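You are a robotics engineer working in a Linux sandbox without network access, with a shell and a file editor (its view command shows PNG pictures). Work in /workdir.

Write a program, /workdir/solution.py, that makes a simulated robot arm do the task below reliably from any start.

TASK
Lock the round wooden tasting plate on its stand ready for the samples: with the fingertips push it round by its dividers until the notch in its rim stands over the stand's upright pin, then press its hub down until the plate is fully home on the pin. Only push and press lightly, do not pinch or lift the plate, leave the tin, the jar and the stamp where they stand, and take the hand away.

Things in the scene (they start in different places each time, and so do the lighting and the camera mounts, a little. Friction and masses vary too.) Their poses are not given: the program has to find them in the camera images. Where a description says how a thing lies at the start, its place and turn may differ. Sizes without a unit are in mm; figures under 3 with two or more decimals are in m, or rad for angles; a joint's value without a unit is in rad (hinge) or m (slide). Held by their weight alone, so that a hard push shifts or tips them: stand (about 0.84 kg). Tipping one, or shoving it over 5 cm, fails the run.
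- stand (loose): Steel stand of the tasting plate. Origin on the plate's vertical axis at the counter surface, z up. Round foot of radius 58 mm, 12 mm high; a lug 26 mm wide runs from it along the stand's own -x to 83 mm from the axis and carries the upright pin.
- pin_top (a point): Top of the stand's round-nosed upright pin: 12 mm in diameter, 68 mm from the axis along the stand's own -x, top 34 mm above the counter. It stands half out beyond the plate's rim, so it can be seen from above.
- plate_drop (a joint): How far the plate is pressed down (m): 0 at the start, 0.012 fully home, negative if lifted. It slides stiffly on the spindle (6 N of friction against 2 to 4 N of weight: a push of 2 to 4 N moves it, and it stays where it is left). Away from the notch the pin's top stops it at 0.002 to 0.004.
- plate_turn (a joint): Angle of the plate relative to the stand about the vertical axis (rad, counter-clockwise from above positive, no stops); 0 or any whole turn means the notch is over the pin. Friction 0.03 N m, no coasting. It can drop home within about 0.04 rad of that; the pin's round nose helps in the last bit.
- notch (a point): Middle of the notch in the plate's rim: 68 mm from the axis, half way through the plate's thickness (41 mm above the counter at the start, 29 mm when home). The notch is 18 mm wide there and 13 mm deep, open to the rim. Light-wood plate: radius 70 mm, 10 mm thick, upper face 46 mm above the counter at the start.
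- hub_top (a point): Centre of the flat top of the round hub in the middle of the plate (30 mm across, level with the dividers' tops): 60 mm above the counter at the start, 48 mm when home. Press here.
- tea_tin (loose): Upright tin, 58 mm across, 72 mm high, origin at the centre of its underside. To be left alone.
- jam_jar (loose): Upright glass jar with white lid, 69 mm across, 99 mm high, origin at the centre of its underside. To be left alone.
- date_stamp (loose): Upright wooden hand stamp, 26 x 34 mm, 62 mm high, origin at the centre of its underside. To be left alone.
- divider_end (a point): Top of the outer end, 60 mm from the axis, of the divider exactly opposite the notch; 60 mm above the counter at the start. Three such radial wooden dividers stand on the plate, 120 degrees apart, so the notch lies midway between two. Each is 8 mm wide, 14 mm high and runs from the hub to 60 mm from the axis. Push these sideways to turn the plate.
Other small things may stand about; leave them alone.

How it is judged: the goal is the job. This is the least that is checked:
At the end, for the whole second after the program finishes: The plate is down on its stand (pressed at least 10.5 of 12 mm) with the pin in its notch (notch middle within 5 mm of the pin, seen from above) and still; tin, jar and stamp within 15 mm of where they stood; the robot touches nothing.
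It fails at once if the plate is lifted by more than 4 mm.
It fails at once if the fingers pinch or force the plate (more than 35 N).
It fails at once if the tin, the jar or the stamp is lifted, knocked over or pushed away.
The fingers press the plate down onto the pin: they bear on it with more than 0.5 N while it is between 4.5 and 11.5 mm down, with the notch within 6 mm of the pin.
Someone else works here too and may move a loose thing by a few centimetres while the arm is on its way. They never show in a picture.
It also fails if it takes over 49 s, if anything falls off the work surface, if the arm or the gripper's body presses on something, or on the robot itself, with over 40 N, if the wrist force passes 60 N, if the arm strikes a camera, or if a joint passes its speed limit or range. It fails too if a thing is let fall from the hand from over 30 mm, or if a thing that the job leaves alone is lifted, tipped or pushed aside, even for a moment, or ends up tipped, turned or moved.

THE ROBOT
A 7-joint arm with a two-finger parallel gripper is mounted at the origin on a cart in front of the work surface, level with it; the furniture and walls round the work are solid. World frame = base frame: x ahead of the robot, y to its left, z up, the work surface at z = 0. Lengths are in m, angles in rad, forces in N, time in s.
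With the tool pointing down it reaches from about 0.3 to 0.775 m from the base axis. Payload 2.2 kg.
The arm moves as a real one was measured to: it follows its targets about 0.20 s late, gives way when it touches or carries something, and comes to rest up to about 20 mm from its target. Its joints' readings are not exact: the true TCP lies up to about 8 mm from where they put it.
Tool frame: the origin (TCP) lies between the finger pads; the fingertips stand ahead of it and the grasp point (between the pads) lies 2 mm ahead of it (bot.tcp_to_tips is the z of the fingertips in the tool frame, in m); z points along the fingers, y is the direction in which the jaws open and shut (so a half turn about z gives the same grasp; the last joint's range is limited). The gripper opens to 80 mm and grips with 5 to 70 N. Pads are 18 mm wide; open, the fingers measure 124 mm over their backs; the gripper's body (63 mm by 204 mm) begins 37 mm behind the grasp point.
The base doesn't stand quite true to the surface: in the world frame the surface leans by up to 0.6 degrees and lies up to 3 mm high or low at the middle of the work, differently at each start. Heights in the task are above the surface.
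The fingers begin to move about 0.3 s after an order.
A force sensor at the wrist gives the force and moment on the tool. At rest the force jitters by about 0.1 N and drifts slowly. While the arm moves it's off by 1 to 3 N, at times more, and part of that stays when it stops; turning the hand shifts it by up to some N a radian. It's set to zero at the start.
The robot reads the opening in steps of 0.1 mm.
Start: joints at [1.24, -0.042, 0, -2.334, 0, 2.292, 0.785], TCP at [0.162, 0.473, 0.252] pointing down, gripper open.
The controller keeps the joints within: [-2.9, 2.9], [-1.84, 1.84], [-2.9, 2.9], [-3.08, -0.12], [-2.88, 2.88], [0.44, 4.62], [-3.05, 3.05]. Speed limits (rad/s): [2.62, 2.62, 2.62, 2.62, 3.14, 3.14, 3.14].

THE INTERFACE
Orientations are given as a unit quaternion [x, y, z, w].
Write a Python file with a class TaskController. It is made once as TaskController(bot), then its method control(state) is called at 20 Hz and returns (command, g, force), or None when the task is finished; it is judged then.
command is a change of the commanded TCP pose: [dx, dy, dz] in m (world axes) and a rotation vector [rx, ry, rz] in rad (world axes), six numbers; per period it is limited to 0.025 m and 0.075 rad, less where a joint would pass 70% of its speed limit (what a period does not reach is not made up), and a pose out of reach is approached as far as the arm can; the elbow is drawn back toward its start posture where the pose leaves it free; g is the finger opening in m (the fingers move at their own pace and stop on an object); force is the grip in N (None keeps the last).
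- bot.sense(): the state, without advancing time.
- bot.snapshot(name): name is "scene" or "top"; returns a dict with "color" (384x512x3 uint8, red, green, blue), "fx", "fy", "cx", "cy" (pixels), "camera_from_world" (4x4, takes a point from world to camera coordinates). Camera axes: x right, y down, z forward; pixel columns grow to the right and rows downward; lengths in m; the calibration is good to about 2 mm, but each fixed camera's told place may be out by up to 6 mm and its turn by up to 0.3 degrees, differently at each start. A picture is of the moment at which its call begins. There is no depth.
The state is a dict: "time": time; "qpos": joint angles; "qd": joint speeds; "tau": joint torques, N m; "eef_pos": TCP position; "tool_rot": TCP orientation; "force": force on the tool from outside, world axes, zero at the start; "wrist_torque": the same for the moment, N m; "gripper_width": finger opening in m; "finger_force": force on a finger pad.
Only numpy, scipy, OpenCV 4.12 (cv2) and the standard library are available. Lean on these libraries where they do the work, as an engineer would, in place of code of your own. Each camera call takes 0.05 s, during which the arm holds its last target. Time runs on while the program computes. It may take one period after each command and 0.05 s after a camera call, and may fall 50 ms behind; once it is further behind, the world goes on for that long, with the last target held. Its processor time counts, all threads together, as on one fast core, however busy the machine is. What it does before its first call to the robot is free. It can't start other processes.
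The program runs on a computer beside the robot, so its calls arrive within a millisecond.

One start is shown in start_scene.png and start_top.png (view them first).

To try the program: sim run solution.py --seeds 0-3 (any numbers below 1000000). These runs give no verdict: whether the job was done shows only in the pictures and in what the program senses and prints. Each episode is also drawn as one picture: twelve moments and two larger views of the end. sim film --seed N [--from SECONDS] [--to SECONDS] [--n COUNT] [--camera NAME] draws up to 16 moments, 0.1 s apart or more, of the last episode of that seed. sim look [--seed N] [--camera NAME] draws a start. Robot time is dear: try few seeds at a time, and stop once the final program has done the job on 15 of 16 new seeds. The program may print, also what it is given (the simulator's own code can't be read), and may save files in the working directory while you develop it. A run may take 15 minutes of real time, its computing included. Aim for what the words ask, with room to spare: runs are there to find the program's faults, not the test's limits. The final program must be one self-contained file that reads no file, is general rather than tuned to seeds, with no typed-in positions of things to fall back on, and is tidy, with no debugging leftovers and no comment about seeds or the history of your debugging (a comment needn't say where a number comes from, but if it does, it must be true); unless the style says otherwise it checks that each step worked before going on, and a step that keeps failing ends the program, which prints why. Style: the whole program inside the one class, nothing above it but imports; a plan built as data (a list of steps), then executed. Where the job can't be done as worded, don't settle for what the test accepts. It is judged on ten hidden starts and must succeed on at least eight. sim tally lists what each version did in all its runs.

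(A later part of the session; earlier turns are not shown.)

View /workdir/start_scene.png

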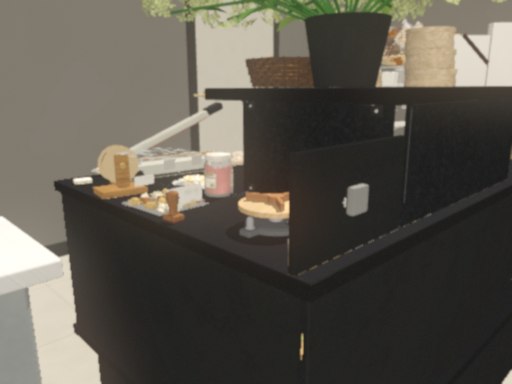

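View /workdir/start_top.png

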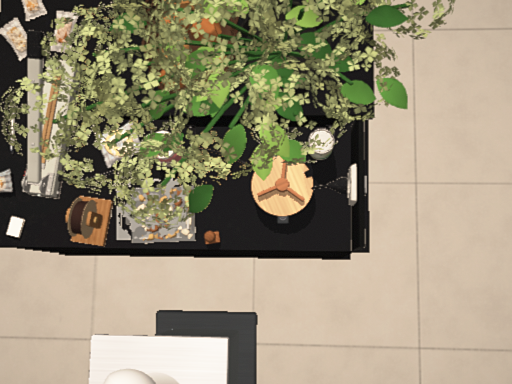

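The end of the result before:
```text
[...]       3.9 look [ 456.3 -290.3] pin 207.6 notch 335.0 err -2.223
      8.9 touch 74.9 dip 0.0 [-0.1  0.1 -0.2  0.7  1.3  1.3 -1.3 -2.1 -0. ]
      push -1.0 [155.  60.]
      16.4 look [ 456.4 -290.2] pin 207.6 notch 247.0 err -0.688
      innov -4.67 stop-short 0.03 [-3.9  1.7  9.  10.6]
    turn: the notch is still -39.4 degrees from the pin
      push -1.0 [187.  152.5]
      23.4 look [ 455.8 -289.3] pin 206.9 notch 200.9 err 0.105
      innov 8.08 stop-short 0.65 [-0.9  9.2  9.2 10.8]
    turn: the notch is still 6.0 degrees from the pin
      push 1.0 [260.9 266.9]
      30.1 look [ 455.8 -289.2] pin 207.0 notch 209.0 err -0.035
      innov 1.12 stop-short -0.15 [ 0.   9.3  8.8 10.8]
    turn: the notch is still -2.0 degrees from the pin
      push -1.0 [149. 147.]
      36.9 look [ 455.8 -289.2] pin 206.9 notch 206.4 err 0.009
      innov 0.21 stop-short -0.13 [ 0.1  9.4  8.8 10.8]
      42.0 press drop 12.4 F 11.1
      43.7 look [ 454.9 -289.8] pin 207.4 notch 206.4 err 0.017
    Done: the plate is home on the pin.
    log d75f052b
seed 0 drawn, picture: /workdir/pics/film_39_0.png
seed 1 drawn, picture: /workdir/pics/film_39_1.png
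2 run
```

View /workdir/pics/film_39_1.png

```bash
cd /workdir; cat > pl.py <<'E'
import pickle,numpy as np,sys
np.set_printoptions(suppress=True,linewidth=200,precision=1,floatmode='fixed')
L,S,E=pickle.load(open(f'logs/{sys.argv[1]}.pkl','rb'))
for l in L[::int(sys.argv[4])]:
  if float(sys.argv[2])<l[0]<float(sys.argv[3]): print('%.2f'%l[0],l[1:4]*1e3,l[4:7]*1e3,(l[7:10]-l[1:4])*1e3,l[10:13],'%.1f'%(l[13]*1e3))
E
python3 pl.py d75f052b 3.5 24 3;python3 pl.py d75f052b 37 44 3
```

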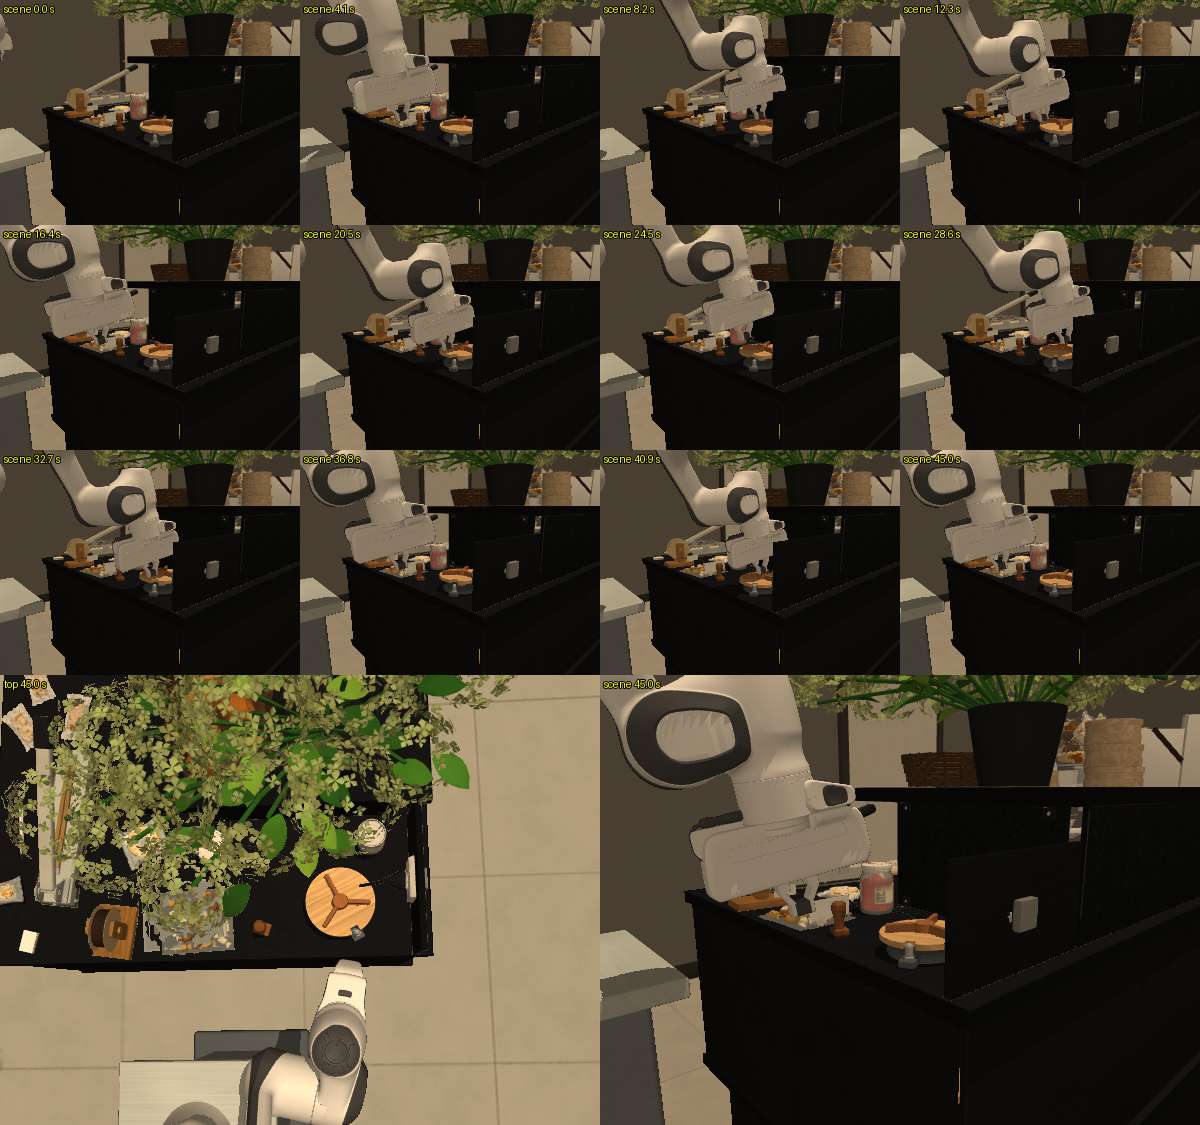

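```text
3.55 [ 251.3 -300.0  110.0] [ 1.9 -6.5 -1.3] [-3.5 10.4  1.5] [-0.7  0.5 -0.3] 0.5
3.70 [ 251.3 -300.0  110.0] [ 2.8 -8.6 -1.4] [-2.3  5.6  0.1] [-0.4  0.2 -0.1] 0.5
3.95 [ 252.8 -299.9  109.9] [ 2.9 -9.2 -1.4] [-1.6  1.3  0.0] [-0.6  0.4  0.0] 0.5
4.10 [ 260.2 -299.6  109.3] [ 2.9 -9.4 -1.3] [-8.5 -0.1  0.5] [-0.6  0.7  0.5] 0.5
4.25 [ 273.0 -299.0  108.2] [ 2.9 -9.4 -1.3] [-18.2  -1.1   0.7] [-0.6 -0.2  0.4] 0.5
4.40 [ 290.0 -298.2  106.9] [ 2.9 -9.4 -1.3] [-26.5  -1.4   0.5] [-0.9  1.0  1.8] 0.5
4.55 [ 310.1 -297.3  105.2] [ 2.9 -9.4 -1.3] [-33.5  -2.2   0.6] [1.0 0.5 1.4] 0.5
4.70 [ 332.4 -296.2  103.4] [ 2.9 -9.4 -1.3] [-37.7  -3.2   2.6] [ 0.7 -0.9 -0.5] 0.5
4.85 [ 355.8 -295.2  101.5] [ 2.9 -9.4 -1.3] [-39.0  -3.1   6.1] [0.5 1.0 1.0] 0.5
5.00 [ 379.1 -294.1   99.6] [ 2.9 -9.4 -1.3] [-39.2  -2.2   8.6] [-1.0  0.1  1.8] 0.5
5.15 [ 401.4 -293.1   97.8] [ 2.9 -9.4 -1.3] [-39.0  -1.5   9.5] [-0.1  0.1  1.2] 0.5
5.30 [ 421.5 -292.1   96.1] [ 2.9 -9.4 -1.3] [-37.1  -1.2   9.6] [-0.6 -0.1  1.2] 0.5
5.45 [ 438.5 -291.3   94.8] [ 2.9 -9.4 -1.3] [-33.1  -0.9   9.1] [0.5 0.8 0.3] 0.5
5.60 [ 451.3 -290.8   93.7] [ 2.9 -9.4 -1.3] [-27.2  -0.6   8.3] [0.2 1.5 0.2] 0.5
5.75 [ 458.7 -290.4   93.1] [ 3.8 -9.4 -1.9] [-19.4  -0.6   7.0] [0.2 2.4 0.3] 0.5
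5.90 [ 460.3 -290.3   93.0] [ 6.0 -9.2 -3.4] [-10.6  -1.6   4.6] [-0.6  1.1  0.6] 0.5
6.05 [ 460.3 -290.3   93.0] [ 7.7 -8.4 -4.2] [-4.5 -2.9  1.5] [0.3 0.0 1.3] 0.5
6.25 [ 460.3 -290.3   92.2] [ 8.3 -7.5 -4.0] [-0.0 -2.6 -1.3] [-0.1  1.1  1.1] 0.5
6.40 [ 460.3 -290.3   89.0] [ 7.7 -7.0 -3.1] [ 2.4 -1.2  0.8] [-0.1  1.1  1.0] 0.5
6.55 [ 460.3 -290.3   85.8] [ 6.9 -6.8 -2.5] [ 3.0 -0.3  3.0] [-0.1  1.1  1.1] 0.5
6.70 [ 460.3 -290.3   84.7] [ 6.1 -6.8 -2.4] [ 2.0 -0.3  1.9] [-0.8 -0.2  1.1] 0.5
6.85 [ 460.3 -290.3   83.8] [ 5.8 -6.7 -2.3] [ 0.9 -0.4  0.6] [-0.2  0.9  0.4] 0.5
7.00 [ 460.3 -290.3   82.9] [ 5.6 -6.5 -2.0] [ 0.3 -0.5  0.2] [-0.2  0.6  0.7] 0.5
7.15 [ 460.3 -290.3   82.0] [ 5.6 -6.4 -1.8] [ 0.1 -0.4  0.5] [-0.2  0.9  0.9] 0.5
7.30 [ 460.3 -290.3   81.1] [ 5.5 -6.3 -1.6] [ 0.2 -0.3  0.8] [-0.2  0.3  0.6] 0.5
7.45 [ 460.3 -290.3   80.2] [ 5.5 -6.3 -1.6] [ 0.2 -0.1  1.1] [-0.1  0.6  1.1] 0.5
7.60 [ 460.3 -290.3   79.3] [ 5.4 -6.2 -1.6] [ 0.1 -0.1  1.2] [-0.2  0.7  0.8] 0.5
7.75 [ 460.3 -290.3   78.4] [ 5.4 -6.2 -1.5] [ 0.1 -0.1  1.2] [-0.3  0.2  1.2] 0.5
7.90 [ 460.3 -290.3   77.5] [ 5.4 -6.2 -1.5] [ 0.1 -0.1  1.1] [-0.2  0.6  0.9] 0.5
8.05 [ 460.3 -290.3   76.6] [ 5.4 -6.2 -1.5] [ 0.1 -0.1  1.1] [-0.3  0.9  0.7] 0.5
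8.20 [ 460.3 -290.3   75.7] [ 5.4 -6.2 -1.4] [ 0.1 -0.1  1.1] [-0.1  1.0  0.7] 0.5
8.35 [ 460.3 -290.3   74.8] [ 5.3 -6.1 -1.4] [ 0.1 -0.1  1.1] [-0.3  0.6  0.8] 0.5
8.50 [ 460.3 -290.3   73.9] [ 5.3 -6.1 -1.4] [ 0.1 -0.1  1.1] [-0.4  0.7  1.6] 0.5
8.65 [ 460.3 -290.3   92.9] [ 5.3 -6.1 -1.4] [  0.3  -0.1 -17.7] [-1.1  0.6 -0.4] 0.5
8.80 [ 460.3 -290.3   92.9] [ 4.7 -6.0  0.5] [ 3.4 -0.6 -7.6] [0.4 0.3 1.2] 0.5
8.95 [ 457.6 -291.2   92.9] [ 3.5 -5.5  1.4] [ 6.9 -1.6 -1.6] [-0.5  0.7  0.5] 0.5
9.10 [ 446.1 -294.8   92.9] [ 2.7 -4.8  1.5] [17.6  0.4  0.4] [0.0 0.4 0.7] 0.5
9.25 [ 430.9 -299.6   92.9] [ 2.7 -4.8  1.5] [27.7  4.0  0.5] [0.9 1.0 1.3] 0.5
9.40 [ 417.5 -303.8   92.9] [ 2.7 -4.8  1.5] [28.8  4.3 -1.0] [-0.4  1.1 -0.1] 0.5
9.55 [ 411.8 -305.6   92.9] [ 1.8 -4.5  1.8] [18.8  0.1 -2.4] [-0.0  1.1  1.1] 0.5
9.70 [ 411.8 -305.6   92.9] [-0.3 -3.4  2.6] [ 6.5 -4.0 -2.8] [-0.2 -0.2  1.1] 0.5
9.85 [ 411.8 -305.6   92.9] [-1.1 -2.2  3.3] [ 1.4 -3.4 -2.1] [-0.4  0.1  0.9] 0.5
10.05 [ 411.8 -305.6   90.5] [-1.3 -1.9  3.6] [0.6 0.2 1.9] [0.4 0.7 1.1] 0.5
10.20 [ 411.8 -305.6   84.4] [-1.4 -2.2  3.6] [0.3 1.2 8.3] [0.0 0.5 1.2] 0.5
10.35 [ 411.8 -305.6   76.9] [-1.4 -2.6  2.5] [-0.7  1.4 14.8] [0.6 0.4 1.2] 0.5
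10.50 [ 411.8 -305.6   70.2] [-0.4 -2.6  0.4] [-4.5 -0.8 17.2] [0.5 0.4 0.6] 0.5
10.65 [ 411.8 -305.6   66.3] [ 1.6 -2.2 -2.0] [-7.7 -1.0 13.5] [0.0 0.2 0.3] 0.5
10.80 [ 411.8 -305.6   65.9] [ 4.1 -2.6 -3.7] [-8.5  2.2  5.8] [-1.0  1.7  0.3] 0.5
10.95 [ 411.6 -305.1   65.9] [ 6.3 -3.6 -4.5] [-6.0  3.5  1.5] [0.1 1.3 1.2] 0.5
11.10 [ 410.4 -300.8   65.9] [ 7.4 -4.8 -4.7] [-1.4 -1.3  0.4] [-0.2  0.6  1.1] 0.5
11.25 [ 409.3 -292.9   65.9] [ 7.8 -5.3 -4.7] [ 1.1 -9.1 -0.4] [-0.1  0.8  0.9] 0.5
11.40 [ 409.6 -284.7   65.9] [ 7.5 -4.5 -4.3] [  1.8 -15.3  -1.5] [0.2 0.2 0.2] 0.5
11.55 [ 411.3 -276.6   65.9] [ 6.7 -2.5 -3.6] [  1.0 -18.4  -2.7] [-0.2 -1.0  1.6] 0.5
11.70 [ 414.4 -269.0   65.9] [ 5.7  0.0 -2.7] [ -0.7 -18.8  -3.0] [-0.6 -0.9 -0.2] 0.5
11.85 [ 418.8 -262.0   65.9] [ 4.9  2.1 -1.8] [ -3.3 -15.5  -3.0] [-1.3 -0.5  1.7] 0.5
12.00 [ 424.3 -255.9   65.9] [ 4.5  3.2 -1.0] [ -5.9 -10.7  -2.5] [ 0.3 -1.0  0.1] 0.5
12.15 [ 430.8 -250.8   65.9] [ 4.3  3.3 -0.5] [-8.2 -6.6 -1.4] [-0.6  0.2  0.1] 0.5
12.30 [ 438.1 -247.0   65.9] [ 4.4  2.8 -0.3] [-10.5  -3.1  -0.1] [-0.1 -0.1  1.1] 0.5
12.45 [ 445.4 -244.6   65.9] [ 5.3  1.7 -0.4] [-13.7   1.3   0.5] [-0.7  0.5  1.0] 0.5
12.60 [ 450.5 -243.7   65.9] [ 7.0  0.1 -0.7] [-13.5   3.8   1.2] [-0.9  1.0  0.9] 0.5
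12.75 [ 454.1 -243.4   65.9] [ 8.7 -1.4 -1.2] [-10.2   4.1   1.7] [-1.3  0.0  1.1] 0.5
12.90 [ 456.4 -243.3   65.9] [ 9.8 -2.7 -1.7] [-6.3  3.8  1.5] [0.5 1.3 0.7] 0.5
13.05 [ 458.0 -243.4   65.9] [10.2 -3.7 -2.1] [-2.8  3.2  1.2] [-1.0  1.5  1.5] 0.5
13.20 [ 459.1 -243.4   65.9] [10.0 -4.4 -2.4] [-0.6  2.1  0.8] [-0.7  1.3  1.5] 0.5
13.35 [ 460.2 -243.5   65.9] [ 9.6 -4.8 -2.5] [0.1 1.1 0.3] [-0.4  1.2  1.0] 0.5
13.50 [ 461.2 -243.6   65.9] [ 9.1 -5.0 -2.5] [-0.0  0.5 -0.1] [-0.9  1.3  1.2] 0.5
13.65 [ 462.3 -243.7   65.9] [ 8.8 -5.0 -2.4] [-0.5  0.1 -0.4] [-0.5  1.3  1.1] 0.5
13.80 [ 463.3 -243.9   65.9] [ 8.6 -4.9 -2.3] [-0.9 -0.0 -0.6] [-0.6  1.1  1.1] 0.5
13.95 [ 453.0 -243.5   65.9] [ 8.5 -4.9 -2.1] [10.1 -0.7 -0.6] [-0.5  1.3  1.3] 0.5
14.10 [ 452.5 -243.5   70.2] [ 6.6 -4.6 -1.9] [10.0 -1.2 -5.0] [-0.3  0.9  0.9] 0.5
14.25 [ 451.1 -243.6   84.4] [ 5.7 -4.5 -1.8] [ 10.7  -1.8 -18.9] [-0.2  0.3  0.9] 0.5
14.40 [ 450.2 -243.7   92.9] [ 5.7 -4.5 -1.8] [ 11.5  -1.5 -20.9] [-0.2  0.9  1.0] 0.5
14.55 [ 450.2 -243.7   92.9] [ 2.3 -3.9  0.8] [11.4 -2.1 -9.6] [-0.5  1.0  1.0] 0.5
14.70 [ 443.4 -245.7   93.5] [-0.7 -3.1  2.3] [15.8 -0.8 -4.0] [0.3 0.4 0.8] 0.5
14.85 [ 425.1 -250.8   95.1] [-1.4 -2.9  2.5] [28.6  5.0 -3.4] [0.4 0.9 1.7] 0.5
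15.00 [ 398.6 -258.3   97.4] [-1.4 -2.9  2.5] [42.1  9.6 -4.3] [1.1 0.2 2.0] 0.5
15.15 [ 367.2 -267.2  100.1] [-1.4 -2.9  2.5] [51.8 10.5 -4.8] [ 0.4 -0.2  0.4] 0.5
15.30 [ 334.2 -276.5  102.9] [-1.4 -2.9  2.5] [56.0  9.2 -4.4] [-0.3  1.9 -0.3] 0.5
15.45 [ 302.8 -285.4  105.6] [-1.4 -2.9  2.5] [53.9  6.9 -3.3] [-1.4  0.5  1.1] 0.5
15.60 [ 276.4 -292.9  107.8] [-1.4 -2.9  2.5] [46.1  4.6 -1.7] [-1.4  0.2  0.5] 0.5
15.75 [ 258.1 -298.1  109.4] [-1.4 -2.9  2.5] [32.9  2.1 -0.1] [-0.4  1.7 -1.3] 0.5
15.90 [ 251.3 -300.0  110.0] [-1.7 -2.4  2.3] [15.0 -0.9  1.5] [-0.7  0.1 -0.4] 0.5
16.05 [ 251.3 -300.0  110.0] [-2.0 -1.5  1.5] [ 0.4 -2.5  2.6] [-1.3 -0.2  0.2] 0.5
16.25 [ 251.3 -300.0  110.0] [-1.2 -1.1  0.8] [-3.3  0.4  2.4] [-0.3  0.8  0.3] 0.5
16.45 [ 258.4 -301.1  109.3] [-0.0 -1.6  0.0] [-11.2   2.8   3.1] [-0.4  0.5  0.6] 0.5
16.60 [ 277.3 -304.1  107.5] [ 0.4 -1.8 -0.2] [-27.1   6.9   4.9] [-0.9  0.3  0.7] 0.5
16.75 [ 304.3 -308.4  105.0] [ 0.4 -1.8 -0.2] [-43.5  13.5   4.3] [-1.6  1.2  1.2] 0.5
16.90 [ 335.6 -313.4  102.0] [ 0.4 -1.8 -0.2] [-54.6  15.8   3.9] [0.2 0.2 0.4] 0.5
17.05 [ 367.5 -318.4   99.0] [ 0.4 -1.8 -0.2] [-58.2  14.8   6.0] [-0.4  0.6 -0.1] 0.5
17.20 [ 396.4 -323.0   96.2] [ 0.4 -1.8 -0.2] [-54.3  14.1   9.9] [-0.5  1.5 -0.6] 0.5
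17.35 [ 418.4 -326.5   94.1] [ 0.4 -1.8 -0.2] [-45.0  13.4  12.2] [-0.1 -0.1 -0.6] 0.5
17.50 [ 429.9 -328.3   93.0] [ 0.4 -1.8 -0.2] [-30.3  11.7  11.9] [0.7 1.2 0.5] 0.5
17.65 [ 430.7 -328.4   92.9] [ 3.6 -4.4 -3.0] [-13.2   9.2   9.1] [-0.2  0.3  0.8] 0.5
17.80 [ 430.7 -328.4   92.9] [ 5.6 -6.6 -5.1] [-4.7  6.2  5.5] [0.3 0.8 0.6] 0.5
17.95 [ 430.7 -328.4   92.6] [ 6.4 -7.7 -6.0] [-2.1  2.6  2.2] [-0.1  0.7  0.3] 0.5
18.15 [ 430.7 -328.4   88.7] [ 6.7 -7.8 -5.8] [-0.6 -0.3  3.0] [-0.0  0.7  0.7] 0.5
18.30 [ 430.7 -328.4   82.0] [ 6.7 -7.5 -5.5] [-0.0 -1.0  7.9] [0.0 0.9 0.9] 0.5
18.45 [ 430.7 -328.4   74.5] [ 6.8 -7.2 -5.7] [-0.2 -1.0 11.0] [-0.5  0.9  1.2] 0.5
18.60 [ 430.7 -328.4   68.4] [ 7.0 -7.0 -6.1] [-0.8 -0.6 10.2] [-0.6  0.7  0.9] 0.5
18.75 [ 430.7 -328.4   65.9] [ 7.2 -6.9 -6.6] [-0.9 -0.1  5.3] [-0.4  0.4  1.6] 0.5
18.90 [ 430.7 -328.4   65.9] [ 7.4 -7.0 -6.6] [-0.4  0.3 -0.2] [-0.2  0.2  1.0] 0.5
19.05 [ 429.6 -327.5   65.9] [ 7.3 -7.1 -6.0] [ 1.9 -0.7 -2.3] [-0.3  0.7  0.5] 0.5
19.20 [ 425.3 -323.3   65.9] [ 6.9 -7.0 -5.2] [ 6.8 -5.1 -2.9] [-0.4  0.5  0.7] 0.5
19.35 [ 420.3 -316.7   65.9] [ 5.8 -6.4 -4.3] [ 11.7 -11.7  -3.0] [-0.2  0.3  0.7] 0.5
19.50 [ 416.6 -309.3   65.9] [ 3.5 -4.8 -3.1] [ 13.5 -15.8  -4.7] [0.2 0.4 1.1] 0.5
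19.65 [ 414.5 -302.3   65.9] [ 0.8 -2.7 -1.6] [ 12.7 -16.7  -4.9] [-0.3 -0.6  1.9] 0.5
19.80 [ 413.6 -297.4   65.9] [-1.8 -0.8 -0.1] [  9.2 -12.9  -5.0] [ 1.8 -1.0  1.4] 0.5
19.95 [ 413.4 -294.1   65.9] [-3.4  0.6  1.3] [ 4.7 -8.6 -4.6] [ 0.4 -0.7  0.4] 0.5
20.10 [ 413.3 -291.9   65.9] [-3.9  1.4  2.5] [ 0.7 -5.5 -3.5] [-0.2 -0.2 -0.1] 0.5
20.25 [ 413.3 -290.4   65.9] [-3.6  1.8  3.3] [-1.6 -2.6 -2.1] [ 0.2 -0.1  0.3] 0.5
20.40 [ 413.4 -289.3   65.9] [-3.0  1.6  3.7] [-2.4 -0.7 -1.0] [-0.3 -0.5 -0.0] 0.5
20.55 [ 413.4 -288.2   65.9] [-2.3  1.2  3.8] [-2.4  0.1 -0.2] [-0.2 -0.5  0.3] 0.5
20.70 [ 413.5 -287.2   65.9] [-1.6  0.8  3.8] [-2.3  0.0  0.3] [-0.1 -0.4  0.6] 0.5
20.85 [ 413.7 -286.1   65.9] [-1.0  0.4  3.6] [-2.1 -0.3  0.7] [-0.6 -0.5  0.3] 0.5
21.00 [ 413.8 -285.1   65.9] [-0.4  0.2  3.4] [-1.9 -0.7  1.0] [-0.6 -0.0  0.3] 0.5
21.15 [ 413.4 -294.7   65.9] [0.0 0.0 3.0] [-1.1  9.7  1.2] [-0.6 -0.2 -0.1] 0.5
21.30 [ 413.4 -294.7   65.9] [0.5 0.1 2.6] [-1.2  9.6  1.4] [0.1 0.8 0.7] 0.5
21.45 [ 413.5 -295.6   74.5] [ 1.2 -2.3  2.1] [-2.9  7.7 -6.8] [-0.2  0.2  0.8] 0.5
21.60 [ 413.6 -297.1   88.7] [ 1.2 -2.3  2.1] [ -2.5   7.3 -18.0] [-1.4  0.1  0.0] 0.5
21.75 [ 413.6 -297.5   92.9] [ 1.1 -2.7  2.5] [  0.7   5.2 -12.1] [-0.3 -0.2  0.8] 0.5
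21.90 [ 412.7 -297.5   93.0] [ 0.4 -3.6  3.4] [ 3.8  2.2 -2.2] [-1.2 -0.2  1.4] 0.5
22.05 [ 400.6 -297.7   94.3] [-0.2 -3.8  3.4] [15.5  0.3 -0.6] [0.1 0.3 0.8] 0.5
22.20 [ 377.7 -298.1   96.7] [-0.2 -3.8  3.4] [34.3 -0.6 -2.4] [0.7 0.7 0.9] 0.5
22.35 [ 348.3 -298.5   99.8] [-0.2 -3.8  3.4] [48.7 -1.8 -4.3] [-0.3 -0.3  1.2] 0.5
22.50 [ 316.7 -299.0  103.1] [-0.2 -3.8  3.4] [55.2 -4.4 -4.3] [-0.9 -0.4  1.2] 0.5
22.65 [ 287.3 -299.5  106.2] [-0.2 -3.8  3.4] [53.3 -6.9 -2.8] [-0.9 -1.2  2.4] 0.5
22.80 [ 264.4 -299.8  108.6] [-0.2 -3.8  3.4] [43.5 -8.0 -0.6] [-1.0  1.0  1.1] 0.5
22.95 [ 252.3 -300.0  109.9] [-0.2 -3.8  3.4] [26.6 -7.4  1.8] [0.1 0.8 2.5] 0.5
23.10 [ 251.4 -300.0  110.0] [-1.1 -2.6  2.6] [ 7.0 -5.7  3.6] [-2.0  1.2 -0.9] 0.5
23.25 [ 251.4 -300.0  110.0] [-1.1 -1.4  1.5] [-1.3 -2.7  3.7] [-0.9  0.4  0.8] 0.5
23.50 [ 254.7 -300.5  109.7] [-0.4 -1.6  0.6] [-6.3  1.8  3.3] [-0.1  0.3  0.4] 0.5
23.65 [ 270.2 -303.0  108.1] [ 0.3 -1.9 -0.0] [-21.3   4.7   5.0] [-1.4 -0.0  1.1] 0.5
23.80 [ 294.9 -306.9  105.6] [ 0.3 -1.9 -0.0] [-38.5  11.4   5.0] [-0.6 -0.1  0.9] 0.5
23.95 [ 324.8 -311.7  102.5] [ 0.3 -1.9 -0.0] [-51.4  15.3   4.2] [-1.0  1.9  0.8] 0.5
37.15 [ 285.7 -299.8  107.2] [-0.3 -1.6 -0.5] [-33.5   4.0   4.3] [-0.5  0.5  0.8] 0.5
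37.30 [ 315.6 -299.6  104.7] [-0.3 -1.6 -0.5] [-49.5   7.6   3.4] [-0.4  1.1 -0.1] 0.5
37.45 [ 349.5 -299.4  101.9] [-0.3 -1.6 -0.5] [-59.5   8.1   3.0] [-0.0  1.1  2.0] 0.5
37.60 [ 384.0 -299.2   99.1] [-0.3 -1.6 -0.5] [-62.4   6.9   5.2] [0.5 2.4 1.2] 0.5
37.75 [ 415.6 -299.0   96.6] [-0.3 -1.6 -0.5] [-58.7   6.9   9.4] [ 1.0  1.5 -1.1] 0.5
37.90 [ 440.9 -298.8   94.5] [-0.3 -1.6 -0.5] [-50.3   7.8  12.2] [0.1 0.5 1.7] 0.5
38.05 [ 456.5 -298.7   93.2] [-0.3 -1.6 -0.5] [-37.1   8.4  12.4] [-0.7  1.1  0.4] 0.5
38.20 [ 459.7 -298.7   92.9] [ 2.2 -3.3 -2.4] [-19.4   8.4   9.9] [ 1.6  1.5 -0.2] 0.5
38.35 [ 459.7 -298.7   92.9] [ 5.1 -5.6 -4.7] [-7.8  7.1  6.4] [1.0 0.4 1.9] 0.5
38.50 [ 459.7 -298.7   92.9] [ 6.5 -7.1 -5.8] [-3.5  3.7  2.7] [0.5 0.9 0.7] 0.5
38.70 [ 459.7 -298.7   91.6] [ 7.1 -7.5 -6.0] [-1.1 -0.0  0.5] [-0.1  0.6  1.1] 0.5
38.85 [ 459.7 -298.7   86.4] [ 7.2 -7.2 -5.5] [-0.1 -1.1  4.1] [0.1 0.3 0.8] 0.5
39.00 [ 459.7 -298.7   81.3] [ 7.1 -6.9 -5.2] [ 0.3 -1.1  7.1] [-0.7  0.9  1.1] 0.5
39.15 [ 459.7 -298.7   79.9] [ 7.1 -6.6 -5.5] [ 0.0 -0.7  4.2] [-0.5  0.4  0.8] 0.5
39.30 [ 459.7 -298.7   79.9] [ 7.1 -6.6 -5.8] [0.0 0.0 0.2] [-0.8  0.8  0.8] 0.5
39.45 [ 459.7 -298.7   77.5] [ 7.1 -6.6 -5.8] [0.4 0.1 0.7] [-0.5  1.0  0.6] 0.5
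39.60 [ 459.7 -298.7   75.1] [ 7.1 -6.6 -5.8] [ 0.6 -0.2  1.9] [-0.1  0.6  0.9] 0.5
39.75 [ 459.7 -298.7   72.7] [ 7.1 -6.6 -5.8] [ 0.8 -0.1  2.5] [-0.2  0.9  1.3] 0.5
39.90 [ 459.7 -298.7   70.3] [ 7.1 -6.6 -5.8] [ 1.0 -0.2  3.7] [-1.8  0.9  3.7] 0.5
40.05 [ 459.7 -298.7   67.9] [ 7.1 -6.6 -5.8] [ 1.0 -0.1  5.0] [-1.6  0.7  3.9] 0.5
40.20 [ 459.7 -298.7   65.5] [ 7.1 -6.6 -5.8] [ 1.0 -0.1  5.8] [-1.8  1.6  3.9] 0.5
40.35 [ 459.7 -298.7   63.1] [ 7.1 -6.6 -5.8] [ 1.0 -0.1  6.1] [-1.6  0.8  4.4] 0.5
40.50 [ 459.7 -298.7   60.7] [ 7.1 -6.6 -5.8] [ 0.9 -0.1  6.1] [-1.5  1.1  3.9] 0.5
40.65 [ 459.7 -298.7   58.3] [ 7.1 -6.6 -5.8] [ 0.9 -0.1  6.1] [-1.8  0.8  3.8] 0.5
40.80 [ 459.7 -298.7   56.7] [ 7.1 -6.6 -5.8] [ 1.1 -0.2  5.8] [-3.8  2.6 11.1] 0.5
40.95 [ 459.7 -298.7   56.7] [ 7.1 -6.6 -5.8] [ 1.3 -0.6  5.8] [-3.2  3.1 10.3] 0.5
41.10 [ 459.7 -298.7   57.3] [ 7.1 -6.6 -5.8] [ 1.4 -0.6  5.3] [-3.0  2.9 10.1] 0.5
41.25 [ 459.7 -298.7   63.9] [ 7.1 -6.6 -5.8] [ 1.5 -0.5 -1.4] [-3.2  2.7  9.7] 0.5
41.40 [ 459.7 -298.7   74.8] [ 7.1 -6.6 -5.8] [  1.6  -0.4 -12.0] [-2.0  1.4  4.0] 0.5
41.55 [ 459.7 -298.7   85.8] [ 7.1 -6.6 -5.8] [  2.5  -0.3 -20.8] [-0.5 -0.1  1.1] 0.5
41.70 [ 459.7 -298.7   92.4] [ 7.1 -6.6 -5.8] [  4.9  -1.5 -19.6] [-0.8  1.5  1.0] 0.5
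41.85 [ 459.7 -298.7   92.9] [ 5.7 -6.1 -3.8] [  7.2  -2.6 -11.8] [-0.6  0.2  1.3] 0.5
42.00 [ 456.5 -298.7   93.2] [ 3.3 -5.1 -1.2] [11.3 -3.4 -7.9] [-0.3  0.9  1.0] 0.5
42.15 [ 440.9 -298.8   94.5] [ 1.7 -4.4  0.1] [26.1 -3.4 -7.0] [0.1 0.4 1.2] 0.5
42.30 [ 415.6 -299.0   96.6] [ 1.7 -4.4  0.1] [43.1 -2.6 -7.6] [1.8 0.0 1.8] 0.5
42.45 [ 384.0 -299.2   99.1] [ 1.7 -4.4  0.1] [55.1 -4.1 -8.6] [1.2 0.4 0.7] 0.5
42.60 [ 349.5 -299.4  101.9] [ 1.7 -4.4  0.1] [62.1 -6.5 -8.3] [0.7 0.8 1.7] 0.5
42.75 [ 315.6 -299.6  104.7] [ 1.7 -4.4  0.1] [62.6 -8.6 -7.1] [0.6 1.6 2.1] 0.5
42.90 [ 285.7 -299.8  107.2] [ 1.7 -4.4  0.1] [56.8 -9.6 -5.2] [0.1 1.4 0.2] 0.5
43.05 [ 263.2 -299.9  109.0] [ 1.7 -4.4  0.1] [45.1 -9.4 -3.1] [-0.2 -1.0  0.9] 0.5
43.20 [ 251.6 -300.0  109.9] [ 1.7 -4.4  0.1] [27.7 -8.1 -1.1] [-1.5  1.1  0.8] 0.5
43.35 [ 250.8 -300.0  110.0] [-0.3 -2.3 -0.1] [ 8.7 -6.0  0.2] [-1.5  0.0  1.4] 0.5
43.50 [ 250.8 -300.0  110.0] [-0.9 -1.2 -0.2] [ 0.3 -2.6  0.6] [-0.6  0.5  1.3] 0.5
```

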